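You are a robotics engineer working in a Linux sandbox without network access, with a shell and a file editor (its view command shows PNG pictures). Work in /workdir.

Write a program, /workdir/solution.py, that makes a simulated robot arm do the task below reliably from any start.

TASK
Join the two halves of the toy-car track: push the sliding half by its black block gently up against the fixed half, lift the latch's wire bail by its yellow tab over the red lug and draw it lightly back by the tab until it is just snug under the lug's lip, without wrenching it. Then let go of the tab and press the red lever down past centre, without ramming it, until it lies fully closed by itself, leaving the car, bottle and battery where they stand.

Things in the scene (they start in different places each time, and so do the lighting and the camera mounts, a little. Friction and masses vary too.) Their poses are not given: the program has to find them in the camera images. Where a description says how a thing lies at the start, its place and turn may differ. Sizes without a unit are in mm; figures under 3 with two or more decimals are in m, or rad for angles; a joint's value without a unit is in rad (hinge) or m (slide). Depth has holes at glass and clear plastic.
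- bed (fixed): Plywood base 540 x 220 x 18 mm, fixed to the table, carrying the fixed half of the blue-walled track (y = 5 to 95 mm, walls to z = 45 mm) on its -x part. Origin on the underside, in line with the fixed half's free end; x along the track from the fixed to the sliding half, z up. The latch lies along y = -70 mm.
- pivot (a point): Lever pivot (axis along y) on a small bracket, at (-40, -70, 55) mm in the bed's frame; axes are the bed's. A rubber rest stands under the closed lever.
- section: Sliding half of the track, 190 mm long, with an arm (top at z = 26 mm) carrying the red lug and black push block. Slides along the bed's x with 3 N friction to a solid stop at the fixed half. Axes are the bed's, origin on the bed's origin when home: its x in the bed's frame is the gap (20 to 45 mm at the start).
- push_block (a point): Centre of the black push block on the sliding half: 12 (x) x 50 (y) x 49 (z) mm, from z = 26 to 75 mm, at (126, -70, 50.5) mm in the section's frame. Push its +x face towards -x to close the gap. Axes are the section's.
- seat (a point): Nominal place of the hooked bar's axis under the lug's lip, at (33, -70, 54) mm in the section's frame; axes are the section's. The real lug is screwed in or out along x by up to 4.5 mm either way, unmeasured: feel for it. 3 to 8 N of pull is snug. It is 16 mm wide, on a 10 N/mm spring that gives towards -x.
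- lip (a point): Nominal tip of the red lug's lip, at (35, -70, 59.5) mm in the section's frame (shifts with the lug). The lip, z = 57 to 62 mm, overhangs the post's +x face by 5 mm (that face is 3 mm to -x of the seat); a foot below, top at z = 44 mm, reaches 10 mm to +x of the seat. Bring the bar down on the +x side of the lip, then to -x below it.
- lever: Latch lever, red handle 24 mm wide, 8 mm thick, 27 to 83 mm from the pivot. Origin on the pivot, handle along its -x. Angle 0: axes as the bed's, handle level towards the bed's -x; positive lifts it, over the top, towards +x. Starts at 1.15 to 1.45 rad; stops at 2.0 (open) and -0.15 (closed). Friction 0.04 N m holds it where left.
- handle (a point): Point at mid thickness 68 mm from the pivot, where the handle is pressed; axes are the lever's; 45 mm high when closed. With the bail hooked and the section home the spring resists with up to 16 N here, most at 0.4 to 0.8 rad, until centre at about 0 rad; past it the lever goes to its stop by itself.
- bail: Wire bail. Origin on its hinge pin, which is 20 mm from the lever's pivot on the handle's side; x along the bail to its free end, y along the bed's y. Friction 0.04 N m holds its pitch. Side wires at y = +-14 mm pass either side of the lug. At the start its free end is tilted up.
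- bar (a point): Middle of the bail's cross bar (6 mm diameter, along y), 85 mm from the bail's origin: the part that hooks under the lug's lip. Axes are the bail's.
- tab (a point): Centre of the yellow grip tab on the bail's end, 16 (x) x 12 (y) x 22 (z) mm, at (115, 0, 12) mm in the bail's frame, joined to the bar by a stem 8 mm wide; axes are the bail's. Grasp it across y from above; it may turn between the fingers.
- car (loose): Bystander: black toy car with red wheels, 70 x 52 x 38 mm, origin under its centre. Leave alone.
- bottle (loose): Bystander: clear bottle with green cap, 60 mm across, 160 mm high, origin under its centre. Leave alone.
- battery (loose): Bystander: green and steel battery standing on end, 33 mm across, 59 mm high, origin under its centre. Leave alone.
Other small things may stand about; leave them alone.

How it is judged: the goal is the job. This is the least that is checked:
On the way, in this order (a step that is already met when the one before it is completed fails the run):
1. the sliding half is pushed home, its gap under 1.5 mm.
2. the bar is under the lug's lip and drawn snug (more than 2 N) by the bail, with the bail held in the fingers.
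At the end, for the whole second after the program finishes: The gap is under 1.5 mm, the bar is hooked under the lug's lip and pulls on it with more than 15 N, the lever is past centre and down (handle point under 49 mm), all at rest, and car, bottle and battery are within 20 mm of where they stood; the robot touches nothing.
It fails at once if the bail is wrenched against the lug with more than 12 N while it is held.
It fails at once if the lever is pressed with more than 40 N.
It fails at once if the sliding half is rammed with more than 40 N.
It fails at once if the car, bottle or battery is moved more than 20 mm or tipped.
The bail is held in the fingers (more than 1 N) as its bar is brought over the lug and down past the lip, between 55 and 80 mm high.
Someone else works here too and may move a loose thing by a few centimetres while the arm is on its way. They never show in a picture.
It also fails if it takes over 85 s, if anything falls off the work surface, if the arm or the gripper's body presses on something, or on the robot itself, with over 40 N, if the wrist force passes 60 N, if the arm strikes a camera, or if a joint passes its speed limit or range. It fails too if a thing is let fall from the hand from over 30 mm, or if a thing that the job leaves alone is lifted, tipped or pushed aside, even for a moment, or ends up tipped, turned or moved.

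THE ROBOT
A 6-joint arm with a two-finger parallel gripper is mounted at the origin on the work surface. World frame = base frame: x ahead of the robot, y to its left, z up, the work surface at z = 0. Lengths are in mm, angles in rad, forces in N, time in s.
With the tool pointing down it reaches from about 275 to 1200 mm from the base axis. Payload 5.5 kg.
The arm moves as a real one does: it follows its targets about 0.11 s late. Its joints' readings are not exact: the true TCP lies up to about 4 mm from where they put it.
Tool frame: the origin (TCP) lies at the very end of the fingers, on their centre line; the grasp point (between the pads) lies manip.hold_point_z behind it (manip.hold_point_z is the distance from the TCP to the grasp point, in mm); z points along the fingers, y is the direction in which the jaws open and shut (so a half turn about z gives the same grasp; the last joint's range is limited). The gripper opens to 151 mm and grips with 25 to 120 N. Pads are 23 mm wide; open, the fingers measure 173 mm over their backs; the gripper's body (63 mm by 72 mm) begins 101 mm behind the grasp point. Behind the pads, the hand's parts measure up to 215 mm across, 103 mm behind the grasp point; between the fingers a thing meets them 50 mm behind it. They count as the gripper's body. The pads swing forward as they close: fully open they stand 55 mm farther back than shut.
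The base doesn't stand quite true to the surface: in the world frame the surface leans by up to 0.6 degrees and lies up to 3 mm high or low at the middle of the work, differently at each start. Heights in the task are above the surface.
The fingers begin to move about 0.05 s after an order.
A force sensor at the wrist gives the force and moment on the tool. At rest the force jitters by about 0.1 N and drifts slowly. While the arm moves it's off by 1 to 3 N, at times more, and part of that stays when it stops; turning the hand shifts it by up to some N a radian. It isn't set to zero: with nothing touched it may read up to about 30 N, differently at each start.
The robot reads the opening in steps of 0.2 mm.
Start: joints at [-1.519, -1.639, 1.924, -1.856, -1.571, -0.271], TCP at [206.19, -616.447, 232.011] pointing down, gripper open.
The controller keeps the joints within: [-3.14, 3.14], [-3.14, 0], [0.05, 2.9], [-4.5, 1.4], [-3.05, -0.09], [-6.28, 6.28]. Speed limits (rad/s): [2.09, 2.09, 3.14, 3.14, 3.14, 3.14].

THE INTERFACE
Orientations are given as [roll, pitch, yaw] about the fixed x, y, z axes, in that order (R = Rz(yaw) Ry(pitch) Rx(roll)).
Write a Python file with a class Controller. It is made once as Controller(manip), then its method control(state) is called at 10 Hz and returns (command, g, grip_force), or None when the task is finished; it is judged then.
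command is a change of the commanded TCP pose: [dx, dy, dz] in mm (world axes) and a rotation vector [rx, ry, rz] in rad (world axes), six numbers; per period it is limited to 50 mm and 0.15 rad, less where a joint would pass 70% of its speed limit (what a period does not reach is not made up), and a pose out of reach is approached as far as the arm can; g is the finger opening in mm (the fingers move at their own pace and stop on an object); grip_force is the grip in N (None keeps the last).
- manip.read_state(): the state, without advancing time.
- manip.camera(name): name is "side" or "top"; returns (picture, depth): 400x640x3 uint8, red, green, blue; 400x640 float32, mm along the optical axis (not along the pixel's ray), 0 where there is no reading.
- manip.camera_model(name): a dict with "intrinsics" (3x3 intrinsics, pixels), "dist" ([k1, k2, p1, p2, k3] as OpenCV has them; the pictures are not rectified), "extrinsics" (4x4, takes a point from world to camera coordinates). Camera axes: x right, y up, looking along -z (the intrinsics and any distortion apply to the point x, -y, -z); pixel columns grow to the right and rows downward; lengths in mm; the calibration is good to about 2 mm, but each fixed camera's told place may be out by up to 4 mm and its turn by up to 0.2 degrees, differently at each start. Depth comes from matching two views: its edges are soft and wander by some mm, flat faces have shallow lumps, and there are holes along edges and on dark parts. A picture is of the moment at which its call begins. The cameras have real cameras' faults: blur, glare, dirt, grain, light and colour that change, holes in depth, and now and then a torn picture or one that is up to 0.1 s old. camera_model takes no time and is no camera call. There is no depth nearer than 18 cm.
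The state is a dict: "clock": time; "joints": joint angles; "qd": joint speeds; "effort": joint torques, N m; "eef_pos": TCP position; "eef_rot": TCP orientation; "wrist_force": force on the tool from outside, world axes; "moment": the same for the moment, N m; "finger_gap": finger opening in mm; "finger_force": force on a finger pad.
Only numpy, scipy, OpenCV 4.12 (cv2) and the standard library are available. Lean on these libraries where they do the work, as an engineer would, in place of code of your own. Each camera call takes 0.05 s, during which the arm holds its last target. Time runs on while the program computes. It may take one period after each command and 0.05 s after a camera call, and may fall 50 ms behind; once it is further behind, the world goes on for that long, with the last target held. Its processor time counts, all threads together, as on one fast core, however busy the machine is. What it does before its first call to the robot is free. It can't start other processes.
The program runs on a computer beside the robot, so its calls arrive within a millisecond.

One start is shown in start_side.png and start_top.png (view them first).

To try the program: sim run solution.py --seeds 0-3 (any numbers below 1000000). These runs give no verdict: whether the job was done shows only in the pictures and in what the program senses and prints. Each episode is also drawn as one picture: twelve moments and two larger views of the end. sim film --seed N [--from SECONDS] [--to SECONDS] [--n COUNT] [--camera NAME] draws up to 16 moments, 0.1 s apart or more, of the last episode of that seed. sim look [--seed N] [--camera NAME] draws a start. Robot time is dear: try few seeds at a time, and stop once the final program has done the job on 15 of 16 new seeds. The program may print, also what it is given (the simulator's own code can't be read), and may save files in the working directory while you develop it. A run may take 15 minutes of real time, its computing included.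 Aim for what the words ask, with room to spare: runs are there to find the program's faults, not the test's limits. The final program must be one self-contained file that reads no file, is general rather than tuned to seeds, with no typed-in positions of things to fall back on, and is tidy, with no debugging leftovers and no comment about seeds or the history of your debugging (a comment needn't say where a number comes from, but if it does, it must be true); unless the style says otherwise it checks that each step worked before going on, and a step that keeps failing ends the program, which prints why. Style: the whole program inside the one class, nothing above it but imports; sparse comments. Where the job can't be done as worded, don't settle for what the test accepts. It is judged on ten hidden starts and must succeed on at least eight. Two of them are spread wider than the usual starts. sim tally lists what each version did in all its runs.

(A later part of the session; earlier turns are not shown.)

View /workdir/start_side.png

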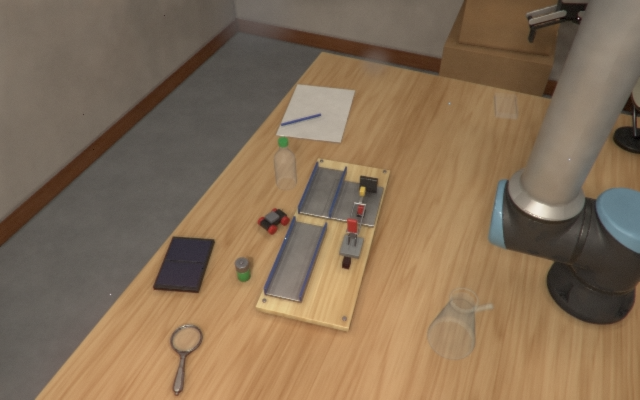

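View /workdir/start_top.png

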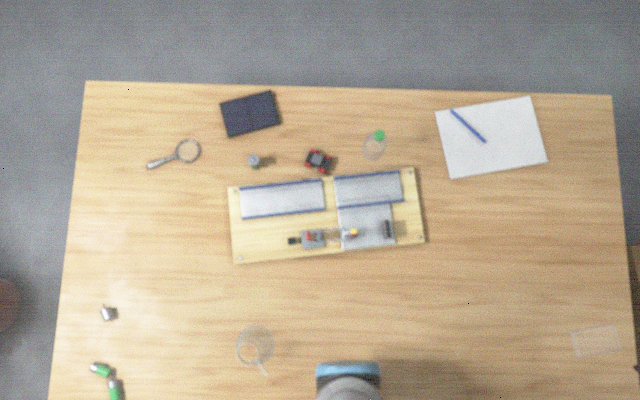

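```bash
cd /workdir; cat > dev/motion1.py <<'E'

    def __init__(self, manip):
        self.manip = manip
        self.verbose = False
        self.opening = 151.0
        self.steps = self.job()
        self.log = []
        self.tag = ''

    def control(self, state):
        self.state = state
        c = next(self.steps, None)
        self.log.append(dict(state, tag=self.tag, cmd=self.p.copy(), cmdR=self.R.copy(), g=self.opening))
        if c is None:
            import pickle
            pickle.dump(dict(log=self.log, axes=self.axes, origin=self.origin), open('/workdir/data/exp.pkl', 'wb'))
        return c

    def send(self, p, R):
        command = np.r_[p - self.p, Rotation.from_matrix(R @ self.R.T).as_rotvec()]
        self.p, self.R = p, R
        yield command, self.opening, 25.0

    def wait(self, n):
        for _ in range(n):
            yield from self.send(self.p, self.R)

    def move(self, point, tilt=0.0, speed=150.0):
        p0, R0 = self.p, self.R
        shift = self.origin + self.axes @ point - p0
        turn = Rotation.from_matrix(self.axes @ self.pitch(tilt) @ np.diag([1, -1, -1]) @ R0.T).as_rotvec()
        n = int(10 * max(np.linalg.norm(shift) / speed, np.linalg.norm(turn) / 0.6)) + 4
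        for s in (1 - np.cos(np.linspace(0, np.pi, n + 1)[1:])) / 2:
            yield from self.send(p0 + s * shift, Rotation.from_rotvec(s * turn).as_matrix() @ R0)

    def force(self):
        return self.state["wrist_force"] @ self.axes

    def feel(self, d, dist, speed, thr):
        f0 = self.force()
        for _ in range(int(dist / speed * 10)):
            if (f0 - self.force()) @ d > thr:
                return True
            yield from self.send(self.p + self.axes @ d * speed / 10, self.R)

    def job(self):
        self.p = np.array(self.state["eef_pos"])
        self.R = Rotation.from_euler("xyz", self.state["eef_rot"]).as_matrix()
        frames = dict(top=[], side=[])
        for _ in range(5):
            for n in frames:
                frames[n].append(self.manip.camera(n))
        V = [self.make_view(self.manip.camera_model(n), frames[n]) for n in frames]
        p = self.find_bed(V[0])
        P, l = self.refine(V, [p, p], self.guess_latch(V, [p, p]), [2.5, 1.8, 1.4, 1.2, 1.2])
        print(P, l)
        self.axes, self.origin = self.bed_frame((V[0]['plane'] + V[1]['plane']) / 2, *P[0])
        gap = l[0]
        yield from self.wait(1)
        self.opening = 0.0
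        self.tag = 'travel'
        yield from self.move(np.array([126 + gap, -70, 220]), speed=220)
        yield from self.move(np.array([126 + gap, -70, 86]))
        yield from self.wait(8)
        self.tag = 'z'
        yield from self.feel(-self.Z, 24, 3, 4)
        self.tag = 'zhold'
        yield from self.wait(8)
        self.tag = 'over'
        yield from self.move(np.array([126 + gap, -70, 88]))
        yield from self.move(np.array([156 + gap, -70, 88]))
        yield from self.move(np.array([156 + gap, -70, 52]))
        yield from self.wait(8)
        self.tag = 'push'
        yield from self.feel(-self.X, gap, 10, 12)
        self.tag = 'push2'
        yield from self.feel(-self.X, 24, 3, 6)
        self.tag = 'phold'
        yield from self.wait(8)
        self.tag = 'back'
        yield from self.move(np.array([156, -70, 52]))
        yield from self.move(np.array([156, -70, 90]))
        self.opening = 76.0
        yield from self.move(np.array([126, -70, 90]))
        yield from self.wait(5)
        yield from self.move(np.array([126, -70, 45]))
        yield from self.wait(8)
        for s in (1, -1):
            self.tag = 'y%d' % s
            yield from self.feel(s * self.Y, 30, 4, 4)
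            self.tag = 'yhold'
            yield from self.wait(6)
            yield from self.move(np.array([126, -70, 45]))
            yield from self.wait(4)
E
cat dev/vision.py dev/motion1.py > dev/e1.py; sim run dev/e1.py --seeds 0
cat > dev/show.py <<'E'
import pickle,sys,numpy as np
d=pickle.load(open(sys.argv[1],'rb'));A,o=d['axes'],d['origin'];L=d['log'];f0=L[0]['wrist_force']
tags=sys.argv[2].split(',') if len(sys.argv)>2 else None
for s in L:
    if tags and s['tag'] not in tags: continue
    print('%5.1f %-7s'%(s['clock'],s['tag']),'c %7.2f %7.2f %7.2f'%tuple((s['cmd']-o)@A),'| p %7.2f %7.2f %7.2f'%tuple((s['eef_pos']-o)@A),'| F %6.2f %6.2f %6.2f'%tuple((s['wrist_force']-f0)@A),'| My %5.2f g %.1f %.1f %.1f'%((s['moment']@A)[1],s['g'],s['finger_gap'],s['finger_force']))
E
python3 dev/show.py data/exp.pkl > /tmp/o; head -230 /tmp/o
```

```bash
tail -n +231 /tmp/o
```

```text
seed 0: ran (33.44 s, 1.14 s of it while the program computed)
  peaks (forces smoothed over 0.04 s; joint_speed as a share of its limit): {'wrist_N': 18.6, 'joint_speed': 0.28}
  printed:
    score 4.445533110058641 -1.8849555921538759 [617.49606705  27.8160977 ] 6.7022684709510125
    score 3.606565106576567 -1.8849555921538759 [620.63347802  30.85716477] 5179.122978386023
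    [[621.1837661   32.14791518  -1.88118302]
     [615.95199322  26.94777658  -1.88067362]] [34.31728466  1.27253417  0.37994409 -2.29691987]
seed 0 drawn, picture: /workdir/pics/film_5_0.png
1 run
  0.0         c  742.85 -197.79  238.86 | p  742.85 -197.79  238.86 | F   0.00   0.00   0.00 | My  0.14 g 151.0 150.8 0.0
  1.7 travel  c  741.35 -197.46  238.81 | p  742.85 -197.75  238.88 | F  -0.00  -0.04   0.22 | My  0.14 g 0.0 150.8 0.0
  1.8 travel  c  736.88 -196.48  238.66 | p  742.62 -197.70  238.88 | F   0.25  -0.10  -0.00 | My  0.10 g 0.0 146.3 0.0
  1.9 travel  c  729.49 -194.86  238.43 | p  740.94 -197.33  238.79 | F   0.25   0.29  -0.27 | My  0.06 g 0.0 134.3 0.0
  2.0 travel  c  719.24 -192.61  238.09 | p  736.66 -196.43  238.62 | F   0.35   0.11  -0.32 | My  0.05 g 0.0 118.8 0.0
  2.1 travel  c  706.25 -189.76  237.67 | p  729.51 -194.82  238.46 | F   0.11  -0.64   0.01 | My  0.05 g 0.0 99.9 0.0
  2.2 travel  c  690.64 -186.34  237.17 | p  719.51 -192.62  238.12 | F   0.93   0.15  -0.05 | My  0.04 g 0.0 80.5 0.0
  2.3 travel  c  672.58 -182.37  236.58 | p  706.74 -189.78  237.67 | F  -0.09   0.14  -0.38 | My  0.04 g 0.0 64.5 0.0
  2.4 travel  c  652.25 -177.91  235.92 | p  691.38 -186.40  237.18 | F  -0.14  -0.23  -0.84 | My  0.05 g 0.0 48.5 0.0
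  2.5 travel  c  629.87 -173.00  235.20 | p  673.54 -182.43  236.65 | F   1.04  -1.09   0.00 | My  0.07 g 0.0 32.5 0.0
  2.6 travel  c  605.65 -167.69  234.42 | p  653.48 -178.01  236.05 | F   0.46   0.19  -0.39 | My  0.07 g 0.0 16.5 0.0
  2.7 travel  c  579.85 -162.03  233.58 | p  631.26 -173.04  235.32 | F  -0.71   0.29  -1.32 | My  0.09 g 0.0 1.0 0.0
  2.8 travel  c  552.74 -156.08  232.70 | p  607.26 -167.77  234.57 | F   0.58   0.35   0.07 | My  0.09 g 0.0 0.0 0.0
  2.9 travel  c  524.59 -149.91  231.79 | p  581.63 -162.07  233.72 | F  -0.60   1.10  -0.16 | My  0.10 g 0.0 0.0 0.0
  3.0 travel  c  495.69 -143.57  230.86 | p  554.67 -156.11  232.86 | F   0.34   0.30   0.99 | My  0.12 g 0.0 0.0 0.0
  3.1 travel  c  466.33 -137.13  229.91 | p  526.64 -149.94  231.93 | F   0.18   0.63   0.13 | My  0.11 g 0.0 0.0 0.0
  3.2 travel  c  436.83 -130.66  228.95 | p  497.90 -143.56  231.06 | F   0.45   1.29   0.30 | My  0.13 g 0.0 -0.0 0.0
  3.3 travel  c  407.48 -124.22  228.00 | p  468.68 -137.12  230.11 | F   1.06   1.36  -0.58 | My  0.14 g 0.0 -0.0 0.0
  3.4 travel  c  378.58 -117.88  227.07 | p  439.22 -130.66  229.12 | F   0.18   0.86   0.81 | My  0.14 g 0.0 0.0 0.0
  3.5 travel  c  350.42 -111.70  226.15 | p  409.92 -124.25  228.15 | F   0.28   1.80  -1.54 | My  0.16 g 0.0 0.0 0.0
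  3.6 travel  c  323.31 -105.76  225.28 | p  381.07 -117.93  227.20 | F   0.52   0.40  -1.49 | My  0.17 g 0.0 0.0 0.0
  3.7 travel  c  297.51 -100.10  224.44 | p  352.94 -111.80  226.27 | F   0.70   1.17  -0.16 | My  0.18 g 0.0 0.0 0.0
  3.8 travel  c  273.30  -94.78  223.66 | p  325.81 -105.89  225.39 | F  -0.38   1.93   0.29 | My  0.18 g 0.0 0.0 0.0
  3.9 travel  c  250.91  -89.87  222.93 | p  299.99 -100.24  224.59 | F  -0.45   0.94  -1.22 | My  0.18 g 0.0 0.0 0.0
  4.0 travel  c  230.58  -85.41  222.27 | p  275.71  -94.97  223.75 | F   0.10   1.56   0.61 | My  0.19 g 0.0 0.0 0.0
  4.1 travel  c  212.52  -81.45  221.69 | p  253.19  -90.10  223.03 | F   1.25   1.99  -0.55 | My  0.21 g 0.0 -0.0 0.0
  4.2 travel  c  196.92  -78.03  221.18 | p  232.74  -85.66  222.37 | F   0.40   2.06   0.66 | My  0.20 g 0.0 0.0 0.0
  4.3 travel  c  183.92  -75.18  220.76 | p  214.56  -81.73  221.81 | F   0.51   1.52  -0.65 | My  0.21 g 0.0 -0.0 0.0
  4.4 travel  c  173.67  -72.93  220.43 | p  198.76  -78.29  221.28 | F   0.21   2.05  -0.08 | My  0.21 g 0.0 0.0 0.0
  4.5 travel  c  166.28  -71.31  220.19 | p  185.56  -75.46  220.84 | F  -0.82   2.05  -0.42 | My  0.23 g 0.0 0.0 0.0
  4.6 travel  c  161.81  -70.33  220.05 | p  175.10  -73.19  220.48 | F  -0.16   2.52  -0.21 | My  0.22 g 0.0 0.0 0.0
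  4.7 travel  c  160.32  -70.00  220.00 | p  167.50  -71.56  220.30 | F   0.36   2.14   0.08 | My  0.22 g 0.0 0.0 0.0
  4.8 travel  c  160.32  -70.00  217.72 | p  162.81  -70.52  220.11 | F  -0.08   1.93   0.06 | My  0.23 g 0.0 -0.0 0.0
  4.9 travel  c  160.32  -70.00  211.02 | p  160.84  -70.01  219.73 | F  -0.06   2.11   0.51 | My  0.19 g 0.0 0.0 0.0
  5.0 travel  c  160.32  -70.00  200.38 | p  160.41  -69.80  217.24 | F   0.80   1.96   0.70 | My  0.15 g 0.0 -0.0 0.0
  5.1 travel  c  160.32  -70.00  186.50 | p  160.38  -69.70  210.97 | F   1.09   1.17  -0.39 | My  0.14 g 0.0 0.0 0.0
  5.2 travel  c  160.32  -70.00  170.34 | p  160.39  -69.77  200.59 | F   0.90   2.37   0.93 | My  0.15 g 0.0 0.0 0.0
  5.3 travel  c  160.32  -70.00  153.00 | p  160.39  -69.72  187.20 | F   0.38   1.92   0.87 | My  0.15 g 0.0 0.0 0.0
  5.4 travel  c  160.32  -70.00  135.66 | p  160.39  -69.70  171.45 | F   0.43   1.55   0.77 | My  0.14 g 0.0 0.0 0.0
  5.5 travel  c  160.32  -70.00  119.50 | p  160.38  -69.76  154.36 | F   0.26   1.81   0.67 | My  0.15 g 0.0 0.0 0.0
  5.6 travel  c  160.32  -70.00  105.62 | p  160.36  -69.84  137.18 | F   0.62   1.22  -0.10 | My  0.15 g 0.0 0.0 0.0
  5.7 travel  c  160.32  -70.00   94.98 | p  160.33  -69.93  121.14 | F   0.55   2.36   0.45 | My  0.15 g 0.0 0.0 0.0
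  5.8 travel  c  160.32  -70.00   88.28 | p  160.34  -70.02  107.26 | F   0.68   2.58  -0.81 | My  0.14 g 0.0 0.0 0.0
  5.9 travel  c  160.32  -70.00   86.00 | p  160.33  -70.04   96.56 | F   0.14   2.39  -0.47 | My  0.14 g 0.0 0.0 0.0
  6.0 travel  c  160.32  -70.00   86.00 | p  160.29  -70.22   89.62 | F   0.34   2.14  -0.47 | My  0.16 g 0.0 -0.0 0.0
  6.1 travel  c  160.32  -70.00   86.00 | p  160.28  -70.19   86.62 | F   0.29   1.72  -0.43 | My  0.15 g 0.0 0.0 0.0
  6.2 travel  c  160.32  -70.00   86.00 | p  160.32  -70.07   86.06 | F   0.14   1.76  -0.18 | My  0.14 g 0.0 -0.0 0.0
  6.3 travel  c  160.32  -70.00   86.00 | p  160.30  -69.98   86.01 | F   0.29   2.09  -0.09 | My  0.15 g 0.0 0.0 0.0
  6.4 travel  c  160.32  -70.00   86.00 | p  160.32  -70.01   86.00 | F   0.19   1.89  -0.05 | My  0.14 g 0.0 0.0 0.0
  6.5 travel  c  160.32  -70.00   86.00 | p  160.33  -70.00   86.01 | F   0.21   1.96   0.03 | My  0.14 g 0.0 0.0 0.0
  6.6 travel  c  160.32  -70.00   86.00 | p  160.34  -69.93   86.06 | F   0.37   2.13   0.12 | My  0.15 g 0.0 0.0 0.0
  6.7 travel  c  160.32  -70.00   86.00 | p  160.35  -69.95   86.04 | F   0.17   1.93  -0.01 | My  0.15 g 0.0 0.0 0.0
  6.8 z       c  160.32  -70.00   85.70 | p  160.32  -69.99   86.00 | F   0.20   1.86  -0.04 | My  0.15 g 0.0 -0.0 0.0
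  6.9 z       c  160.32  -70.00   85.40 | p  160.33  -69.97   85.98 | F   0.25   1.96   0.03 | My  0.15 g 0.0 0.0 0.0
  7.0 z       c  160.32  -70.00   85.10 | p  160.36  -69.97   85.74 | F   0.22   1.90   0.10 | My  0.13 g 0.0 0.0 0.0
  7.1 z       c  160.32  -70.00   84.80 | p  160.31  -69.99   85.44 | F   0.25   1.93   0.29 | My  0.15 g 0.0 0.0 0.0
  7.2 z       c  160.32  -70.00   84.50 | p  160.32  -69.97   85.15 | F   0.04   2.07  -0.10 | My  0.15 g 0.0 0.0 0.0
  7.3 z       c  160.32  -70.00   84.20 | p  160.32  -69.96   84.85 | F   0.41   2.13  -0.03 | My  0.15 g 0.0 -0.0 0.0
  7.4 z       c  160.32  -70.00   83.90 | p  160.33  -69.99   84.53 | F   0.30   1.81  -0.11 | My  0.14 g 0.0 0.0 0.0
  7.5 z       c  160.32  -70.00   83.60 | p  160.35  -69.98   84.23 | F  -0.22   2.05   0.07 | My  0.15 g 0.0 0.0 0.0
  7.6 z       c  160.32  -70.00   83.30 | p  160.36  -69.96   83.95 | F   0.10   2.11   0.01 | My  0.15 g 0.0 0.0 0.0
  7.7 z       c  160.32  -70.00   83.00 | p  160.32  -69.96   83.68 | F   0.08   2.00   0.02 | My  0.15 g 0.0 0.0 0.0
  7.8 z       c  160.32  -70.00   82.70 | p  160.37  -69.97   83.36 | F   0.14   2.20   0.05 | My  0.14 g 0.0 0.0 0.0
  7.9 z       c  160.32  -70.00   82.40 | p  160.31  -69.98   83.03 | F   0.02   2.02   0.09 | My  0.14 g 0.0 0.0 0.0
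  8.0 z       c  160.32  -70.00   82.10 | p  160.34  -69.96   82.77 | F   0.06   1.87   0.02 | My  0.15 g 0.0 -0.0 0.0
  8.1 z       c  160.32  -70.00   81.80 | p  160.32  -69.97   82.43 | F   0.22   1.99   0.29 | My  0.15 g 0.0 0.0 0.0
  8.2 z       c  160.32  -70.00   81.50 | p  160.34  -69.97   82.18 | F   0.24   1.92   0.34 | My  0.15 g 0.0 0.0 0.0
  8.3 z       c  160.32  -70.00   81.20 | p  160.35  -69.98   81.85 | F   0.31   1.78   0.55 | My  0.14 g 0.0 0.0 0.0
  8.4 z       c  160.32  -70.00   80.90 | p  160.36  -69.98   81.55 | F   0.35   1.63   0.23 | My  0.15 g 0.0 0.0 0.0
  8.5 z       c  160.32  -70.00   80.60 | p  160.32  -69.99   81.25 | F   0.21   2.04   0.23 | My  0.15 g 0.0 0.0 0.0
  8.6 z       c  160.32  -70.00   80.30 | p  160.32  -69.98   80.95 | F   0.56   1.81   0.10 | My  0.14 g 0.0 0.0 0.0
  8.7 z       c  160.32  -70.00   80.00 | p  160.35  -69.96   80.67 | F   0.44   1.93   0.25 | My  0.14 g 0.0 0.0 0.0
  8.8 z       c  160.32  -70.00   79.70 | p  160.35  -69.96   80.37 | F   0.31   1.92   0.15 | My  0.15 g 0.0 0.0 0.0
  8.9 z       c  160.32  -70.00   79.40 | p  160.33  -70.00   80.04 | F   0.42   1.97   0.08 | My  0.14 g 0.0 -0.0 0.0
  9.0 zhold   c  160.32  -70.00   79.40 | p  160.34  -69.94   79.81 | F  -0.08  -0.45   5.39 | My  0.31 g 0.0 0.0 2.6
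  9.1 zhold   c  160.32  -70.00   79.40 | p  160.37  -69.82   79.81 | F  -0.71  -3.07  10.19 | My  0.48 g 0.0 0.0 4.9
  9.2 zhold   c  160.32  -70.00   79.40 | p  160.36  -69.80   79.79 | F  -0.52  -3.46  10.35 | My  0.49 g 0.0 0.0 5.1
  9.3 zhold   c  160.32  -70.00   79.40 | p  160.35  -69.85   79.74 | F  -0.60  -3.31  10.25 | My  0.50 g 0.0 0.0 5.1
  9.4 zhold   c  160.32  -70.00   79.40 | p  160.32  -69.84   79.77 | F  -0.50  -3.49  10.57 | My  0.49 g 0.0 0.0 5.1
  9.5 zhold   c  160.32  -70.00   79.40 | p  160.38  -69.81   79.79 | F  -0.55  -3.36  10.17 | My  0.49 g 0.0 0.0 5.1
  9.6 zhold   c  160.32  -70.00   79.40 | p  160.39  -69.84   79.78 | F  -0.49  -3.18  10.23 | My  0.48 g 0.0 0.0 5.1
  9.7 zhold   c  160.32  -70.00   79.40 | p  160.35  -69.81   79.77 | F  -0.46  -3.75  10.31 | My  0.48 g 0.0 0.0 5.1
  9.8 over    c  160.32  -70.00   80.66 | p  160.36  -69.78   79.82 | F  -0.36  -3.28  10.43 | My  0.48 g 0.0 0.0 5.1
  9.9 over    c  160.32  -70.00   83.70 | p  160.35  -69.89   79.89 | F   0.10   0.61   1.28 | My  0.21 g 0.0 0.0 0.7
 10.0 over    c  160.32  -70.00   86.74 | p  160.33  -70.07   80.90 | F   0.22   1.53  -0.35 | My  0.14 g 0.0 0.0 0.0
 10.1 over    c  160.32  -70.00   88.00 | p  160.32  -70.03   83.52 | F  -0.10   1.86  -0.37 | My  0.15 g 0.0 0.0 0.0
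 10.2 over    c  163.18  -70.00   88.00 | p  160.37  -69.89   86.27 | F   0.24   1.58   0.43 | My  0.14 g 0.0 0.0 0.0
 10.3 over    c  170.68  -70.00   88.00 | p  160.86  -69.90   87.68 | F   0.07   1.94   0.04 | My  0.21 g 0.0 0.0 0.0
 10.4 over    c  179.95  -70.00   88.00 | p  163.90  -69.95   88.01 | F  -1.08   1.44   0.06 | My  0.28 g 0.0 0.0 0.0
 10.5 over    c  187.45  -70.00   88.00 | p  170.57  -69.99   88.00 | F  -0.09   2.56   0.31 | My  0.21 g 0.0 0.0 0.0
 10.6 over    c  190.32  -70.00   88.00 | p  179.00  -69.92   88.06 | F   1.32   2.50  -0.04 | My  0.11 g 0.0 0.0 0.0
 10.7 over    c  190.32  -70.00   85.59 | p  186.02  -69.93   88.04 | F   1.24   2.25   0.25 | My  0.03 g 0.0 0.0 0.0
 10.8 over    c  190.32  -70.00   79.00 | p  189.50  -69.84   87.69 | F   0.91   1.98   0.22 | My  0.05 g 0.0 0.0 0.0
 10.9 over    c  190.32  -70.00   70.00 | p  190.24  -69.79   85.10 | F   0.61   2.25   0.48 | My  0.13 g 0.0 0.0 0.0
 11.0 over    c  190.32  -70.00   61.00 | p  190.40  -69.74   79.07 | F   0.56   2.20   0.89 | My  0.14 g 0.0 0.0 0.0
 11.1 over    c  190.32  -70.00   54.41 | p  190.36  -69.84   70.69 | F   0.67   1.12   0.47 | My  0.14 g 0.0 0.0 0.0
 11.2 over    c  190.32  -70.00   52.00 | p  190.32  -69.98   62.13 | F   0.08   1.68  -0.47 | My  0.14 g 0.0 0.0 0.0
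 11.3 over    c  190.32  -70.00   52.00 | p  190.29  -70.11   55.73 | F   0.15   1.52  -0.85 | My  0.15 g 0.0 -0.0 0.0
 11.4 over    c  190.32  -70.00   52.00 | p  190.29  -70.16   52.69 | F   0.58   1.98  -0.89 | My  0.14 g 0.0 0.0 0.0
 11.5 over    c  190.32  -70.00   52.00 | p  190.32  -70.06   52.08 | F   0.35   1.95  -0.21 | My  0.14 g 0.0 0.0 0.0
 11.6 over    c  190.32  -70.00   52.00 | p  190.31  -70.02   51.99 | F   0.46   1.72   0.24 | My  0.15 g 0.0 0.0 0.0
 11.7 over    c  190.32  -70.00   52.00 | p  190.31  -70.00   52.02 | F   0.26   1.91  -0.02 | My  0.14 g 0.0 0.0 0.0
 11.8 over    c  190.32  -70.00   52.00 | p  190.34  -69.98   52.03 | F   0.41   1.87   0.03 | My  0.14 g 0.0 0.0 0.0
 11.9 over    c  190.32  -70.00   52.00 | p  190.33  -70.01   52.00 | F  -0.00   1.82   0.05 | My  0.15 g 0.0 0.0 0.0
 12.0 over    c  190.32  -70.00   52.00 | p  190.33  -69.99   52.01 | F   0.26   1.91   0.16 | My  0.15 g 0.0 -0.0 0.0
 12.1 push    c  189.32  -70.00   52.00 | p  190.35  -69.98   52.02 | F   0.22   1.92  -0.05 | My  0.15 g 0.0 0.0 0.0
 12.2 push    c  188.32  -70.00   52.00 | p  190.17  -70.01   52.01 | F   0.27   1.93  -0.08 | My  0.12 g 0.0 0.0 0.0
 12.3 push    c  187.32  -70.00   52.00 | p  189.37  -69.98   52.02 | F   0.19   1.87   0.10 | My  0.15 g 0.0 0.0 0.0
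 12.4 push    c  186.32  -70.00   52.00 | p  188.43  -69.96   52.04 | F   0.07   1.47   0.15 | My  0.14 g 0.0 -0.0 0.0
 12.5 push    c  185.32  -70.00   52.00 | p  187.41  -69.98   52.04 | F   0.21   1.97   0.09 | My  0.14 g 0.0 0.0 0.0
 12.6 push    c  184.32  -70.00   52.00 | p  186.40  -69.99   51.99 | F   0.29   1.85   0.20 | My  0.14 g 0.0 0.0 0.0
 12.7 push    c  183.32  -70.00   52.00 | p  185.42  -69.99   52.02 | F   0.43   1.96   0.25 | My  0.14 g 0.0 -0.0 0.0
 12.8 push    c  182.32  -70.00   52.00 | p  184.42  -69.98   52.02 | F   0.38   1.92   0.21 | My  0.15 g 0.0 0.0 0.0
 12.9 push    c  181.32  -70.00   52.00 | p  183.42  -69.98   52.03 | F   3.56   1.90  -0.08 | My -1.08 g 0.0 0.0 1.5
 13.0 push    c  180.32  -70.00   52.00 | p  182.65  -69.99   52.05 | F   3.56   2.15  -0.51 | My -1.08 g 0.0 -0.0 1.5
 13.1 push    c  179.32  -70.00   52.00 | p  181.66  -69.99   52.05 | F   3.61   2.23  -0.65 | My -1.07 g 0.0 -0.0 1.5
 13.2 push    c  178.32  -70.00   52.00 | p  180.68  -70.01   52.01 | F   3.56   2.00  -0.97 | My -1.07 g 0.0 -0.0 1.5
 13.3 push    c  177.32  -70.00   52.00 | p  179.69  -69.97   52.05 | F   3.56   1.90  -0.87 | My -1.07 g 0.0 -0.0 1.5
 13.4 push    c  176.32  -70.00   52.00 | p  178.66  -69.98   52.05 | F   3.32   1.56  -1.00 | My -1.08 g 0.0 -0.0 1.5
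 13.5 push    c  175.32  -70.00   52.00 | p  177.66  -69.97   52.03 | F   3.37   1.79  -1.08 | My -1.06 g 0.0 -0.0 1.5
 13.6 push    c  174.32  -70.00   52.00 | p  176.68  -69.93   52.08 | F   3.80   2.23  -1.51 | My -1.08 g 0.0 -0.0 1.5
 13.7 push    c  173.32  -70.00   52.00 | p  175.64  -69.97   52.05 | F   3.54   2.43  -1.21 | My -1.07 g 0.0 -0.0 1.5
 13.8 push    c  172.32  -70.00   52.00 | p  174.69  -69.96   52.05 | F   3.65   2.33  -1.33 | My -1.07 g 0.0 -0.0 1.5
 13.9 push    c  171.32  -70.00   52.00 | p  173.67  -69.93   52.06 | F   3.58   1.98  -1.34 | My -1.08 g 0.0 -0.0 1.5
 14.0 push    c  170.32  -70.00   52.00 | p  172.68  -69.93   52.06 | F   3.19   2.22  -1.42 | My -1.07 g 0.0 -0.0 1.5
 14.1 push    c  169.32  -70.00   52.00 | p  171.68  -69.95   52.04 | F   3.27   2.48  -1.79 | My -1.07 g 0.0 -0.0 1.5
 14.2 push    c  168.32  -70.00   52.00 | p  170.67  -69.95   52.03 | F   3.49   2.50  -1.48 | My -1.09 g 0.0 -0.0 1.5
 14.3 push    c  167.32  -70.00   52.00 | p  169.65  -69.93   52.05 | F   3.63   2.51  -1.59 | My -1.08 g 0.0 -0.0 1.5
 14.4 push    c  166.32  -70.00   52.00 | p  168.69  -69.91   52.04 | F   3.48   2.82  -1.96 | My -1.09 g 0.0 -0.0 1.5
 14.5 push    c  165.32  -70.00   52.00 | p  167.69  -69.93   52.05 | F   3.71   2.78  -1.77 | My -1.09 g 0.0 -0.0 1.5
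 14.6 push    c  164.32  -70.00   52.00 | p  166.69  -69.92   52.05 | F   3.82   2.86  -2.11 | My -1.09 g 0.0 -0.0 1.5
 14.7 push    c  163.32  -70.00   52.00 | p  165.66  -69.95   52.02 | F   3.64   2.86  -2.24 | My -1.10 g 0.0 -0.0 1.5
 14.8 push    c  162.32  -70.00   52.00 | p  164.69  -69.93   52.05 | F   3.64   2.83  -2.16 | My -1.09 g 0.0 -0.0 1.5
 14.9 push    c  161.32  -70.00   52.00 | p  163.66  -69.92   52.08 | F   3.85   2.98  -2.12 | My -1.08 g 0.0 -0.0 1.5
 15.0 push    c  160.32  -70.00   52.00 | p  162.66  -69.91   52.07 | F   3.63   2.72  -2.08 | My -1.09 g 0.0 -0.0 1.5
 15.1 push    c  159.32  -70.00   52.00 | p  161.68  -69.92   52.03 | F   3.51   2.61  -2.20 | My -1.10 g 0.0 -0.0 1.5
 15.2 push    c  158.32  -70.00   52.00 | p  160.68  -69.93   52.05 | F   3.29   3.34  -2.22 | My -1.10 g 0.0 -0.0 1.5
 15.3 push    c  157.32  -70.00   52.00 | p  159.67  -69.90   52.06 | F   3.68   2.96  -2.41 | My -1.10 g 0.0 -0.0 1.5
 15.4 push    c  156.32  -70.00   52.00 | p  158.68  -69.92   52.03 | F   3.64   3.18  -2.23 | My -1.09 g 0.0 -0.0 1.5
 15.5 push2   c  156.02  -70.00   52.00 | p  157.68  -69.94   52.04 | F   3.77   3.17  -2.28 | My -1.10 g 0.0 -0.0 1.5
 15.6 push2   c  155.72  -70.00   52.00 | p  156.77  -69.95   52.02 | F   3.43   3.75  -2.46 | My -1.06 g 0.0 -0.0 1.5
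 15.7 push2   c  155.42  -70.00   52.00 | p  156.35  -69.93   52.03 | F   3.29   3.76  -2.37 | My -1.07 g 0.0 -0.0 1.5
 15.8 push2   c  155.12  -70.00   52.00 | p  156.01  -69.92   52.04 | F   3.22   3.41  -2.61 | My -1.08 g 0.0 -0.0 1.5
 15.9 push2   c  154.82  -70.00   52.00 | p  155.72  -69.98   51.99 | F   3.11   3.29  -2.47 | My -1.06 g 0.0 -0.0 1.5
 16.0 push2   c  154.52  -70.00   52.00 | p  155.43  -69.89   52.04 | F   3.54   3.49  -2.36 | My -1.08 g 0.0 -0.0 1.5
 16.1 push2   c  154.22  -70.00   52.00 | p  155.12  -69.93   52.04 | F   3.21   3.45  -2.41 | My -1.07 g 0.0 -0.0 1.5
 16.2 push2   c  153.92  -70.00   52.00 | p  154.82  -69.90   52.05 | F   3.49   3.33  -2.32 | My -1.07 g 0.0 -0.0 1.5
 16.3 push2   c  153.62  -70.00   52.00 | p  154.50  -69.91   52.05 | F   3.52   3.45  -2.47 | My -1.08 g 0.0 -0.0 1.5
 16.4 push2   c  153.32  -70.00   52.00 | p  154.21  -69.91   52.04 | F   3.71   3.18  -2.54 | My -1.08 g 0.0 -0.0 1.5
 16.5 push2   c  153.02  -70.00   52.00 | p  153.91  -69.95   52.01 | F   3.46   3.36  -2.50 | My -1.08 g 0.0 -0.0 1.5
 16.6 push2   c  152.72  -70.00   52.00 | p  153.61  -69.91   52.04 | F   3.23   3.26  -2.31 | My -1.07 g 0.0 -0.0 1.5
 16.7 push2   c  152.42  -70.00   52.00 | p  153.32  -69.90   52.05 | F   3.41   3.41  -2.48 | My -1.08 g 0.0 -0.0 1.5
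 16.8 push2   c  152.12  -70.00   52.00 | p  153.01  -69.90   52.04 | F   3.24   3.64  -2.67 | My -1.07 g 0.0 -0.0 1.5
 16.9 push2   c  151.82  -70.00   52.00 | p  152.72  -69.87   52.06 | F   3.60   3.38  -2.65 | My -1.08 g 0.0 -0.0 1.5
 17.0 push2   c  151.52  -70.00   52.00 | p  152.40  -69.95   52.01 | F   3.76   3.37  -2.23 | My -1.08 g 0.0 -0.0 1.5
 17.1 push2   c  151.22  -70.00   52.00 | p  152.07  -69.94   52.00 | F   3.16   3.60  -2.38 | My -1.08 g 0.0 -0.0 1.5
 17.2 push2   c  150.92  -70.00   52.00 | p  151.81  -69.92   52.03 | F   3.43   3.64  -2.51 | My -1.08 g 0.0 -0.0 1.5
 17.3 push2   c  150.62  -70.00   52.00 | p  151.53  -69.91   52.02 | F   3.51   3.65  -2.62 | My -1.09 g 0.0 -0.0 1.5
 17.4 push2   c  150.32  -70.00   52.00 | p  151.22  -69.90   52.05 | F   3.77   3.57  -2.77 | My -1.09 g 0.0 -0.0 1.5
 17.5 push2   c  150.02  -70.00   52.00 | p  150.91  -69.90   52.05 | F   3.69   3.64  -2.51 | My -1.10 g 0.0 -0.0 1.5
 17.6 push2   c  149.72  -70.00   52.00 | p  150.63  -69.92   52.02 | F   3.66   3.67  -2.88 | My -1.09 g 0.0 -0.0 1.5
 17.7 push2   c  149.42  -70.00   52.00 | p  150.33  -69.89   52.06 | F   3.74   3.23  -2.69 | My -1.09 g 0.0 -0.0 1.5
 17.8 push2   c  149.12  -70.00   52.00 | p  150.00  -69.91   52.03 | F   3.35   3.40  -2.77 | My -1.09 g 0.0 -0.0 1.5
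 17.9 push2   c  148.82  -70.00   52.00 | p  149.86  -69.88   52.02 | F   6.41   3.59  -3.46 | My -2.20 g 0.0 -0.0 2.9
 18.0 push2   c  148.52  -70.00   52.00 | p  149.77  -69.91   52.05 | F   9.18   3.68  -3.95 | My -3.30 g 0.0 -0.0 4.4
 18.1 phold   c  148.52  -70.00   52.00 | p  149.73  -69.90   52.06 | F  12.20   3.51  -3.98 | My -4.40 g 0.0 -0.0 5.8
 18.2 phold   c  148.52  -70.00   52.00 | p  149.69  -69.90   52.06 | F  14.14   3.44  -4.72 | My -5.14 g 0.0 -0.0 6.8
 18.3 phold   c  148.52  -70.00   52.00 | p  149.68  -69.89   52.08 | F  14.44   3.45  -4.60 | My -5.24 g 0.0 -0.0 6.9
 18.4 phold   c  148.52  -70.00   52.00 | p  149.69  -69.90   52.03 | F  14.22   3.48  -4.62 | My -5.24 g 0.0 -0.0 6.9
 18.5 phold   c  148.52  -70.00   52.00 | p  149.67  -69.93   52.04 | F  14.30   3.38  -4.50 | My -5.25 g 0.0 -0.0 6.9
 18.6 phold   c  148.52  -70.00   52.00 | p  149.69  -69.90   52.06 | F  14.53   3.15  -4.29 | My -5.24 g 0.0 -0.0 6.9
 18.7 phold   c  148.52  -70.00   52.00 | p  149.70  -69.85   52.11 | F  14.41   3.35  -4.44 | My -5.24 g 0.0 -0.0 6.9
 18.8 phold   c  148.52  -70.00   52.00 | p  149.70  -69.89   52.09 | F  14.41   3.22  -4.71 | My -5.23 g 0.0 -0.0 6.9
 18.9 back    c  149.61  -70.00   52.00 | p  149.70  -69.88   52.10 | F  14.53   3.49  -4.33 | My -5.24 g 0.0 -0.0 6.9
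 19.0 back    c  152.26  -70.00   52.00 | p  149.83  -69.91   52.07 | F  11.40   3.56  -4.47 | My -4.11 g 0.0 -0.0 5.4
 19.1 back    c  154.90  -70.00   52.00 | p  150.22  -69.86   52.07 | F   0.16   1.78  -0.07 | My  0.23 g 0.0 -0.0 0.0
 19.2 back    c  156.00  -70.00   52.00 | p  152.13  -69.97   52.02 | F   0.13   1.30   0.13 | My  0.16 g 0.0 0.0 0.0
 19.3 back    c  156.00  -70.00   54.55 | p  154.46  -69.96   52.04 | F   0.63   1.72  -0.58 | My  0.10 g 0.0 0.0 0.0
 19.4 back    c  156.00  -70.00   61.50 | p  155.68  -70.07   52.41 | F   0.30   1.70  -0.63 | My  0.11 g 0.0 -0.0 0.0
 19.5 back    c  156.00  -70.00   71.00 | p  155.93  -70.18   55.08 | F   0.45   1.96  -0.59 | My  0.15 g 0.0 -0.0 0.0
 19.6 back    c  156.00  -70.00   80.50 | p  155.97  -70.14   61.42 | F  -0.22   1.56  -0.58 | My  0.15 g 0.0 0.0 0.0
 19.7 back    c  156.00  -70.00   87.45 | p  156.04  -70.04   70.26 | F   0.62   1.38  -0.17 | My  0.14 g 0.0 0.0 0.0
 19.8 back    c  156.00  -70.00   90.00 | p  156.06  -69.84   79.38 | F   0.73   1.62  -0.31 | My  0.14 g 0.0 0.0 0.0
 19.9 back    c  153.14  -70.00   90.00 | p  156.05  -69.72   86.24 | F   0.52   1.76   0.54 | My  0.14 g 76.0 0.0 0.0
 20.0 back    c  145.64  -70.00   90.00 | p  155.55  -69.74   89.36 | F   0.76   1.69   0.58 | My  0.07 g 76.0 6.5 0.0
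 20.1 back    c  136.36  -70.00   90.00 | p  152.50  -69.82   89.99 | F   1.65   2.11   0.10 | My  0.02 g 76.0 22.2 0.0
 20.2 back    c  128.86  -70.00   90.00 | p  145.80  -69.92   90.03 | F   1.14   1.53   0.01 | My  0.06 g 76.0 38.2 0.0
 20.3 back    c  126.00  -70.00   90.00 | p  137.36  -69.92   90.04 | F   0.58   2.10   0.03 | My  0.16 g 76.0 54.3 0.0
 20.4 back    c  126.00  -70.00   90.00 | p  130.34  -69.95   90.03 | F  -0.73   1.87   0.41 | My  0.26 g 76.0 70.3 0.0
 20.5 back    c  126.00  -70.00   90.00 | p  126.89  -69.97   90.05 | F  -0.06   1.99   0.26 | My  0.23 g 76.0 76.0 0.0
 20.6 back    c  126.00  -70.00   90.00 | p  126.12  -70.02   90.00 | F   0.54   2.22  -0.07 | My  0.16 g 76.0 76.0 0.0
 20.7 back    c  126.00  -70.00   90.00 | p  126.01  -69.98   90.04 | F   0.42   1.92  -0.21 | My  0.14 g 76.0 76.0 0.0
 20.8 back    c  126.00  -70.00   90.00 | p  126.02  -69.96   90.05 | F   0.43   2.18  -0.02 | My  0.14 g 76.0 76.0 0.0
 20.9 back    c  126.00  -70.00   86.99 | p  126.00  -69.99   89.99 | F   0.46   2.10  -0.01 | My  0.14 g 76.0 76.0 0.0
 21.0 back    c  126.00  -70.00   78.75 | p  126.00  -69.87   89.57 | F   0.53   1.80   0.52 | My  0.13 g 76.0 76.0 0.0
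 21.1 back    c  126.00  -70.00   67.50 | p  126.05  -69.69   86.42 | F  -0.08   1.79   1.24 | My  0.13 g 76.0 76.0 0.0
 21.2 back    c  126.00  -70.00   56.25 | p  126.05  -69.67   78.87 | F   0.27   2.55   1.01 | My  0.15 g 76.0 76.0 0.0
 21.3 back    c  126.00  -70.00   48.01 | p  126.09  -69.76   68.39 | F   0.47   2.18   0.51 | My  0.14 g 76.0 76.0 0.0
 21.4 back    c  126.00  -70.00   45.00 | p  126.00  -69.99   57.63 | F   0.39   1.27   0.01 | My  0.15 g 76.0 76.0 0.0
 21.5 back    c  126.00  -70.00   45.00 | p  125.98  -70.21   49.53 | F   0.33   1.32  -0.49 | My  0.14 g 76.0 76.0 0.0
 21.6 back    c  126.00  -70.00   45.00 | p  126.00  -70.23   45.85 | F  -0.03   1.77  -0.78 | My  0.15 g 76.0 76.0 0.0
 21.7 back    c  126.00  -70.00   45.00 | p  125.98  -70.13   45.05 | F   0.37   1.87  -0.02 | My  0.14 g 76.0 76.0 0.0
 21.8 back    c  126.00  -70.00   45.00 | p  125.99  -70.01   44.99 | F   0.08   2.05   0.10 | My  0.15 g 76.0 76.0 0.0
 21.9 back    c  126.00  -70.00   45.00 | p  126.01  -70.02   44.97 | F   0.10   1.84   0.10 | My  0.15 g 76.0 76.0 0.0
 22.0 back    c  126.00  -70.00   45.00 | p  126.02  -69.97   45.06 | F   0.17   1.89   0.06 | My  0.15 g 76.0 76.0 0.0
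 22.1 back    c  126.00  -70.00   45.00 | p  126.02  -69.98   45.02 | F   0.06   2.03   0.22 | My  0.14 g 76.0 76.0 0.0
 22.2 back    c  126.00  -70.00   45.00 | p  126.02  -69.96   45.04 | F   0.05   1.86  -0.01 | My  0.15 g 76.0 76.0 0.0
 22.3 y1      c  126.00  -69.60   45.00 | p  126.00  -70.01   45.00 | F  -0.05   2.06   0.08 | My  0.15 g 76.0 76.0 0.0
 22.4 y1      c  126.00  -69.20   45.00 | p  126.03  -69.87   45.08 | F   0.02   1.86   0.06 | My  0.15 g 76.0 76.0 0.0
 22.5 y1      c  126.00  -68.80   45.00 | p  126.04  -69.60   45.02 | F   0.34   2.06   0.01 | My  0.14 g 76.0 76.0 0.0
 22.6 y1      c  126.00  -68.40   45.00 | p  126.00  -69.22   45.02 | F   0.36   1.75   0.01 | My  0.14 g 76.0 76.0 0.0
 22.7 y1      c  126.00  -68.00   45.00 | p  126.02  -68.82   45.01 | F   0.37   1.95   0.19 | My  0.14 g 76.0 76.0 0.0
 22.8 y1      c  126.00  -67.60   45.00 | p  126.02  -68.40   45.04 | F   0.07   2.06  -0.03 | My  0.15 g 76.0 76.0 0.0
 22.9 y1      c  126.00  -67.20   45.00 | p  126.01  -68.03   45.02 | F   0.01   1.79   0.16 | My  0.15 g 76.0 76.0 0.0
 23.0 y1      c  126.00  -66.80   45.00 | p  126.02  -67.61   45.03 | F   0.27   1.98   0.18 | My  0.14 g 76.0 76.0 0.0
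 23.1 y1      c  126.00  -66.40   45.00 | p  126.02  -67.21   45.02 | F   0.18   1.83  -0.03 | My  0.14 g 76.0 76.0 0.0
 23.2 y1      c  126.00  -66.00   45.00 | p  126.01  -66.82   45.03 | F   0.51   1.65   0.20 | My  0.14 g 76.0 76.0 0.0
 23.3 y1      c  126.00  -65.60   45.00 | p  126.02  -66.42   45.02 | F   0.22   1.92  -0.07 | My  0.15 g 76.0 76.0 0.0
 23.4 y1      c  126.00  -65.20   45.00 | p  126.03  -66.01   45.03 | F   0.03   1.54  -0.06 | My  0.14 g 76.0 76.0 0.0
 23.5 y1      c  126.00  -64.80   45.00 | p  126.02  -65.60   45.00 | F   0.06   1.72   0.25 | My  0.15 g 76.0 76.0 0.0
 23.6 y1      c  126.00  -64.40   45.00 | p  126.00  -65.20   45.04 | F   0.46   1.70   0.01 | My  0.14 g 76.0 76.0 0.0
 23.7 y1      c  126.00  -64.00   45.00 | p  126.03  -64.78   45.04 | F   0.37   1.83  -0.03 | My  0.14 g 76.0 76.0 0.0
 23.8 y1      c  126.00  -63.60   45.00 | p  126.03  -64.41   45.03 | F   0.36   1.92   0.16 | My  0.13 g 76.0 76.0 0.0
 23.9 y1      c  126.00  -63.20   45.00 | p  125.99  -64.05   45.00 | F   0.11   2.13   0.15 | My  0.14 g 76.0 76.0 0.0
 24.0 y1      c  126.00  -62.80   45.00 | p  126.00  -63.62   45.01 | F   0.29   1.65  -0.32 | My  0.14 g 76.0 76.0 0.0
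 24.1 y1      c  126.00  -62.40   45.00 | p  126.02  -63.22   45.03 | F   0.36   1.83  -0.10 | My  0.15 g 76.0 76.0 0.0
 24.2 y1      c  126.00  -62.00   45.00 | p  126.02  -62.82   45.03 | F   0.39   2.24  -0.08 | My  0.15 g 76.0 76.0 0.0
 24.3 y1      c  126.00  -61.60   45.00 | p  126.05  -62.44   45.01 | F   0.73   2.02   0.11 | My  0.13 g 76.0 76.0 0.0
 24.4 y1      c  126.00  -61.20   45.00 | p  126.01  -61.99   45.04 | F   0.55   1.78   0.15 | My  0.14 g 76.0 76.0 0.0
 24.5 y1      c  126.00  -60.80   45.00 | p  126.02  -61.59   45.03 | F   0.32   1.76   0.08 | My  0.14 g 76.0 76.0 0.0
```

```text
 24.6 yhold   c  126.00  -60.80   45.00 | p  125.97  -61.41   44.96 | F   0.29  -3.00   5.23 | My  0.09 g 76.0 76.0 2.4
 24.7 yhold   c  126.00  -60.80   45.00 | p  126.04  -61.30   44.94 | F   0.66  -6.80   9.53 | My  0.03 g 76.0 76.0 4.2
 24.8 yhold   c  126.00  -60.80   45.00 | p  126.03  -61.32   44.93 | F   0.26  -7.07  10.12 | My  0.01 g 76.0 76.0 4.4
 24.9 yhold   c  126.00  -60.80   45.00 | p  126.04  -61.32   44.91 | F   0.48  -7.18   9.69 | My  0.00 g 76.0 76.0 4.4
 25.0 yhold   c  126.00  -60.80   45.00 | p  126.03  -61.29   44.92 | F   0.65  -7.22   9.98 | My -0.01 g 76.0 76.0 4.4
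 25.1 yhold   c  126.00  -60.80   45.00 | p  126.02  -61.31   44.92 | F   0.67  -7.21   9.90 | My  0.00 g 76.0 76.0 4.4
 25.2 yhold   c  126.00  -62.15   45.00 | p  126.03  -61.29   44.93 | F   0.55  -7.29  10.02 | My -0.00 g 76.0 76.0 4.4
 25.3 yhold   c  126.00  -65.40   45.00 | p  126.08  -61.40   44.96 | F   0.44  -2.43   4.39 | My  0.03 g 76.0 76.0 2.0
 25.4 yhold   c  126.00  -68.65   45.00 | p  126.05  -62.38   45.05 | F   0.19   2.07  -0.09 | My  0.14 g 76.0 76.0 0.0
 25.5 yhold   c  126.00  -70.00   45.00 | p  126.03  -65.17   45.05 | F   0.41   2.12  -0.02 | My  0.15 g 76.0 76.0 0.0
 25.6 yhold   c  126.00  -70.00   45.00 | p  126.02  -68.06   45.02 | F   0.18   1.48  -0.20 | My  0.15 g 76.0 76.0 0.0
 25.7 yhold   c  126.00  -70.00   45.00 | p  126.01  -69.62   45.00 | F   0.09   1.76   0.41 | My  0.14 g 76.0 76.0 0.0
 25.8 yhold   c  126.00  -70.00   45.00 | p  126.00  -69.95   45.01 | F   0.32   1.79   0.35 | My  0.14 g 76.0 76.0 0.0
 25.9 yhold   c  126.00  -70.00   45.00 | p  125.98  -69.96   45.04 | F   0.38   2.00   0.06 | My  0.14 g 76.0 76.0 0.0
 26.0 y-1     c  126.00  -70.40   45.00 | p  126.01  -69.99   45.02 | F   0.43   1.94   0.39 | My  0.14 g 76.0 76.0 0.0
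 26.1 y-1     c  126.00  -70.80   45.00 | p  126.04  -70.05   45.02 | F   0.36   2.11   0.05 | My  0.14 g 76.0 76.0 0.0
 26.2 y-1     c  126.00  -71.20   45.00 | p  126.02  -70.36   45.02 | F   0.51   1.73   0.23 | My  0.14 g 76.0 76.0 0.0
 26.3 y-1     c  126.00  -71.60   45.00 | p  126.00  -70.76   45.02 | F   0.59   2.00  -0.11 | My  0.14 g 76.0 76.0 0.0
 26.4 y-1     c  126.00  -72.00   45.00 | p  125.99  -71.18   45.00 | F   0.51   2.00   0.11 | My  0.14 g 76.0 76.0 0.0
 26.5 y-1     c  126.00  -72.40   45.00 | p  126.02  -71.54   45.02 | F   0.22   1.96   0.09 | My  0.14 g 76.0 76.0 0.0
 26.6 y-1     c  126.00  -72.80   45.00 | p  126.02  -71.94   45.03 | F   0.45   1.96  -0.15 | My  0.14 g 76.0 76.0 0.0
 26.7 y-1     c  126.00  -73.20   45.00 | p  126.02  -72.33   45.02 | F   0.50   1.83  -0.14 | My  0.13 g 76.0 76.0 0.0
 26.8 y-1     c  126.00  -73.60   45.00 | p  126.01  -72.76   45.00 | F   0.63   1.78   0.07 | My  0.13 g 76.0 76.0 0.0
 26.9 y-1     c  126.00  -74.00   45.00 | p  126.04  -73.17   45.01 | F   0.27   1.79  -0.11 | My  0.14 g 76.0 76.0 0.0
 27.0 y-1     c  126.00  -74.40   45.00 | p  126.04  -73.57   45.02 | F   0.51   1.99   0.25 | My  0.13 g 76.0 76.0 0.0
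 27.1 y-1     c  126.00  -74.80   45.00 | p  125.98  -73.96   45.03 | F   0.55   2.14  -0.27 | My  0.14 g 76.0 76.0 0.0
 27.2 y-1     c  126.00  -75.20   45.00 | p  126.04  -74.37   45.02 | F   0.08   1.95  -0.03 | My  0.14 g 76.0 76.0 0.0
 27.3 y-1     c  126.00  -75.60   45.00 | p  126.03  -74.75   45.02 | F   0.11   2.17   0.00 | My  0.14 g 76.0 76.0 0.0
 27.4 y-1     c  126.00  -76.00   45.00 | p  126.04  -75.14   45.02 | F   0.17   1.92   0.04 | My  0.16 g 76.0 76.0 0.0
 27.5 y-1     c  126.00  -76.40   45.00 | p  126.01  -75.61   44.98 | F   0.20   2.25  -0.04 | My  0.15 g 76.0 76.0 0.0
 27.6 y-1     c  126.00  -76.80   45.00 | p  126.00  -75.96   45.04 | F   0.26   1.86  -0.05 | My  0.14 g 76.0 76.0 0.0
 27.7 y-1     c  126.00  -77.20   45.00 | p  126.03  -76.36   45.02 | F   0.40   1.94  -0.09 | My  0.14 g 76.0 76.0 0.0
 27.8 y-1     c  126.00  -77.60   45.00 | p  126.01  -76.75   45.02 | F   0.39   1.79  -0.00 | My  0.15 g 76.0 76.0 0.0
 27.9 y-1     c  126.00  -78.00   45.00 | p  126.04  -77.11   45.06 | F   0.59   1.89  -0.04 | My  0.14 g 76.0 76.0 0.0
 28.0 y-1     c  126.00  -78.40   45.00 | p  126.01  -77.53   45.06 | F   0.36   2.00   0.25 | My  0.15 g 76.0 76.0 0.0
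 28.1 y-1     c  126.00  -78.80   45.00 | p  126.01  -77.94   45.04 | F   0.07   1.94  -0.15 | My  0.14 g 76.0 76.0 0.0
 28.2 y-1     c  126.00  -79.20   45.00 | p  126.02  -78.38   45.01 | F   0.43   1.83  -0.10 | My  0.14 g 76.0 76.0 0.0
 28.3 y-1     c  126.00  -79.60   45.00 | p  126.04  -78.75   45.02 | F   0.13   1.83   0.18 | My  0.13 g 76.0 76.0 0.0
 28.4 y-1     c  126.00  -80.00   45.00 | p  126.00  -79.13   45.04 | F   0.39   1.97   0.08 | My  0.15 g 76.0 76.0 0.0
 28.5 y-1     c  126.00  -80.40   45.00 | p  126.03  -79.56   45.03 | F   0.41   2.34  -0.13 | My  0.15 g 76.0 76.0 0.0
 28.6 y-1     c  126.00  -80.80   45.00 | p  126.01  -79.93   45.05 | F   0.30   1.97   0.02 | My  0.15 g 76.0 76.0 0.0
 28.7 y-1     c  126.00  -81.20   45.00 | p  126.00  -80.34   45.03 | F   0.26   1.90   0.07 | My  0.15 g 76.0 76.0 0.0
 28.8 y-1     c  126.00  -81.60   45.00 | p  126.01  -80.74   45.04 | F  -0.02   1.98  -0.15 | My  0.15 g 76.0 76.0 0.0
 28.9 y-1     c  126.00  -82.00   45.00 | p  126.01  -81.13   45.03 | F   0.06   2.16   0.23 | My  0.15 g 76.0 76.0 0.0
 29.0 y-1     c  126.00  -82.40   45.00 | p  126.00  -81.57   45.01 | F   0.19   2.02  -0.06 | My  0.15 g 76.0 76.0 0.0
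 29.1 y-1     c  126.00  -82.80   45.00 | p  126.05  -81.96   45.01 | F   0.41   2.34   0.13 | My  0.14 g 76.0 76.0 0.0
 29.2 y-1     c  126.00  -83.20   45.00 | p  126.02  -82.34   45.03 | F   0.54   2.05  -0.10 | My  0.13 g 76.0 76.0 0.0
 29.3 y-1     c  126.00  -83.60   45.00 | p  125.99  -82.76   45.03 | F   0.17   2.01   0.17 | My  0.14 g 76.0 76.0 0.0
 29.4 y-1     c  126.00  -84.00   45.00 | p  126.01  -83.16   45.02 | F   0.31   1.94  -0.18 | My  0.15 g 76.0 76.0 0.0
 29.5 y-1     c  126.00  -84.40   45.00 | p  126.01  -83.58   45.00 | F   0.10   1.79  -0.11 | My  0.13 g 76.0 76.0 0.0
 29.6 y-1     c  126.00  -84.80   45.00 | p  125.99  -83.95   45.02 | F   0.17   2.06  -0.36 | My  0.14 g 76.0 76.0 0.0
 29.7 y-1     c  126.00  -85.20   45.00 | p  126.02  -84.35   45.02 | F  -0.04   2.24  -0.10 | My  0.15 g 76.0 76.0 0.0
 29.8 y-1     c  126.00  -85.60   45.00 | p  126.01  -84.75   45.03 | F   0.39   2.09  -0.05 | My  0.15 g 76.0 76.0 0.0
 29.9 y-1     c  126.00  -86.00   45.00 | p  126.01  -85.17   45.01 | F   0.03   1.98  -0.19 | My  0.15 g 76.0 76.0 0.0
 30.0 y-1     c  126.00  -86.40   45.00 | p  126.01  -85.53   45.03 | F   0.44   1.95   0.07 | My  0.15 g 76.0 76.0 0.0
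 30.1 y-1     c  126.00  -86.80   45.00 | p  126.00  -85.98   45.03 | F   0.23   1.99   0.21 | My  0.16 g 76.0 76.0 0.0
 30.2 y-1     c  126.00  -87.20   45.00 | p  126.03  -86.34   45.02 | F   0.26   2.18  -0.05 | My  0.15 g 76.0 76.0 0.0
 30.3 y-1     c  126.00  -87.60   45.00 | p  126.02  -86.77   45.02 | F   0.15   2.19   0.01 | My  0.14 g 76.0 76.0 0.0
 30.4 y-1     c  126.00  -88.00   45.00 | p  126.01  -87.16   45.01 | F   0.32   2.30   0.14 | My  0.14 g 76.0 76.0 0.0
 30.5 y-1     c  126.00  -88.40   45.00 | p  126.05  -87.54   45.02 | F   0.21   3.95  -0.94 | My  0.18 g 76.0 76.0 0.9
 30.6 yhold   c  126.00  -88.40   45.00 | p  125.99  -87.66   45.09 | F   0.09  10.29  -7.89 | My  0.23 g 76.0 76.0 4.1
 30.7 yhold   c  126.00  -88.40   45.00 | p  126.01  -87.77   45.13 | F  -0.02  14.54 -12.32 | My  0.28 g 76.0 76.0 6.3
 30.8 yhold   c  126.00  -88.40   45.00 | p  125.99  -87.78   45.13 | F  -0.13  15.44 -12.91 | My  0.31 g 76.0 76.0 6.6
 30.9 yhold   c  126.00  -88.40   45.00 | p  126.00  -87.82   45.09 | F   0.13  15.28 -12.79 | My  0.32 g 76.0 76.0 6.6
 31.0 yhold   c  126.00  -88.40   45.00 | p  126.00  -87.79   45.12 | F  -0.03  15.41 -12.89 | My  0.32 g 76.0 76.0 6.6
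 31.1 yhold   c  126.00  -88.40   45.00 | p  126.03  -87.81   45.07 | F  -0.24  15.38 -12.79 | My  0.33 g 76.0 76.0 6.6
 31.2 yhold   c  126.00  -86.64   45.00 | p  126.00  -87.80   45.10 | F  -0.22  15.39 -12.92 | My  0.32 g 76.0 76.0 6.6
 31.3 yhold   c  126.00  -82.04   45.00 | p  125.92  -87.64   45.05 | F   0.08   8.42  -6.42 | My  0.28 g 76.0 76.0 3.3
 31.4 yhold   c  126.00  -76.36   45.00 | p  126.00  -86.20   45.00 | F   0.49   1.37   0.38 | My  0.15 g 76.0 76.0 0.0
 31.5 yhold   c  126.00  -71.76   45.00 | p  126.02  -82.13   44.99 | F   0.21   1.65   0.63 | My  0.14 g 76.0 76.0 0.0
 31.6 yhold   c  126.00  -70.00   45.00 | p  126.01  -76.94   45.04 | F   0.08   1.55   0.24 | My  0.14 g 76.0 76.0 0.0
 31.7 yhold   c  126.00  -70.00   45.00 | p  126.07  -72.57   45.11 | F  -0.09   2.01   0.35 | My  0.15 g 76.0 76.0 0.0
 31.8 yhold   c  126.00  -70.00   45.00 | p  126.08  -70.47   45.09 | F   0.18   2.04   0.03 | My  0.14 g 76.0 76.0 0.0
 31.9 yhold   c  126.00  -70.00   45.00 | p  126.01  -70.05   45.01 | F   0.16   1.95  -0.03 | My  0.14 g 76.0 76.0 0.0
 32.0 yhold   c  126.00  -70.00   45.00 | p  126.03  -69.99   45.01 | F   0.10   2.04  -0.15 | My  0.15 g 76.0 76.0 0.0
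 32.1 yhold   c  126.00  -70.00   45.00 | p  126.02  -70.03   45.01 | F   0.36   1.97   0.10 | My  0.14 g 76.0 76.0 0.0
```

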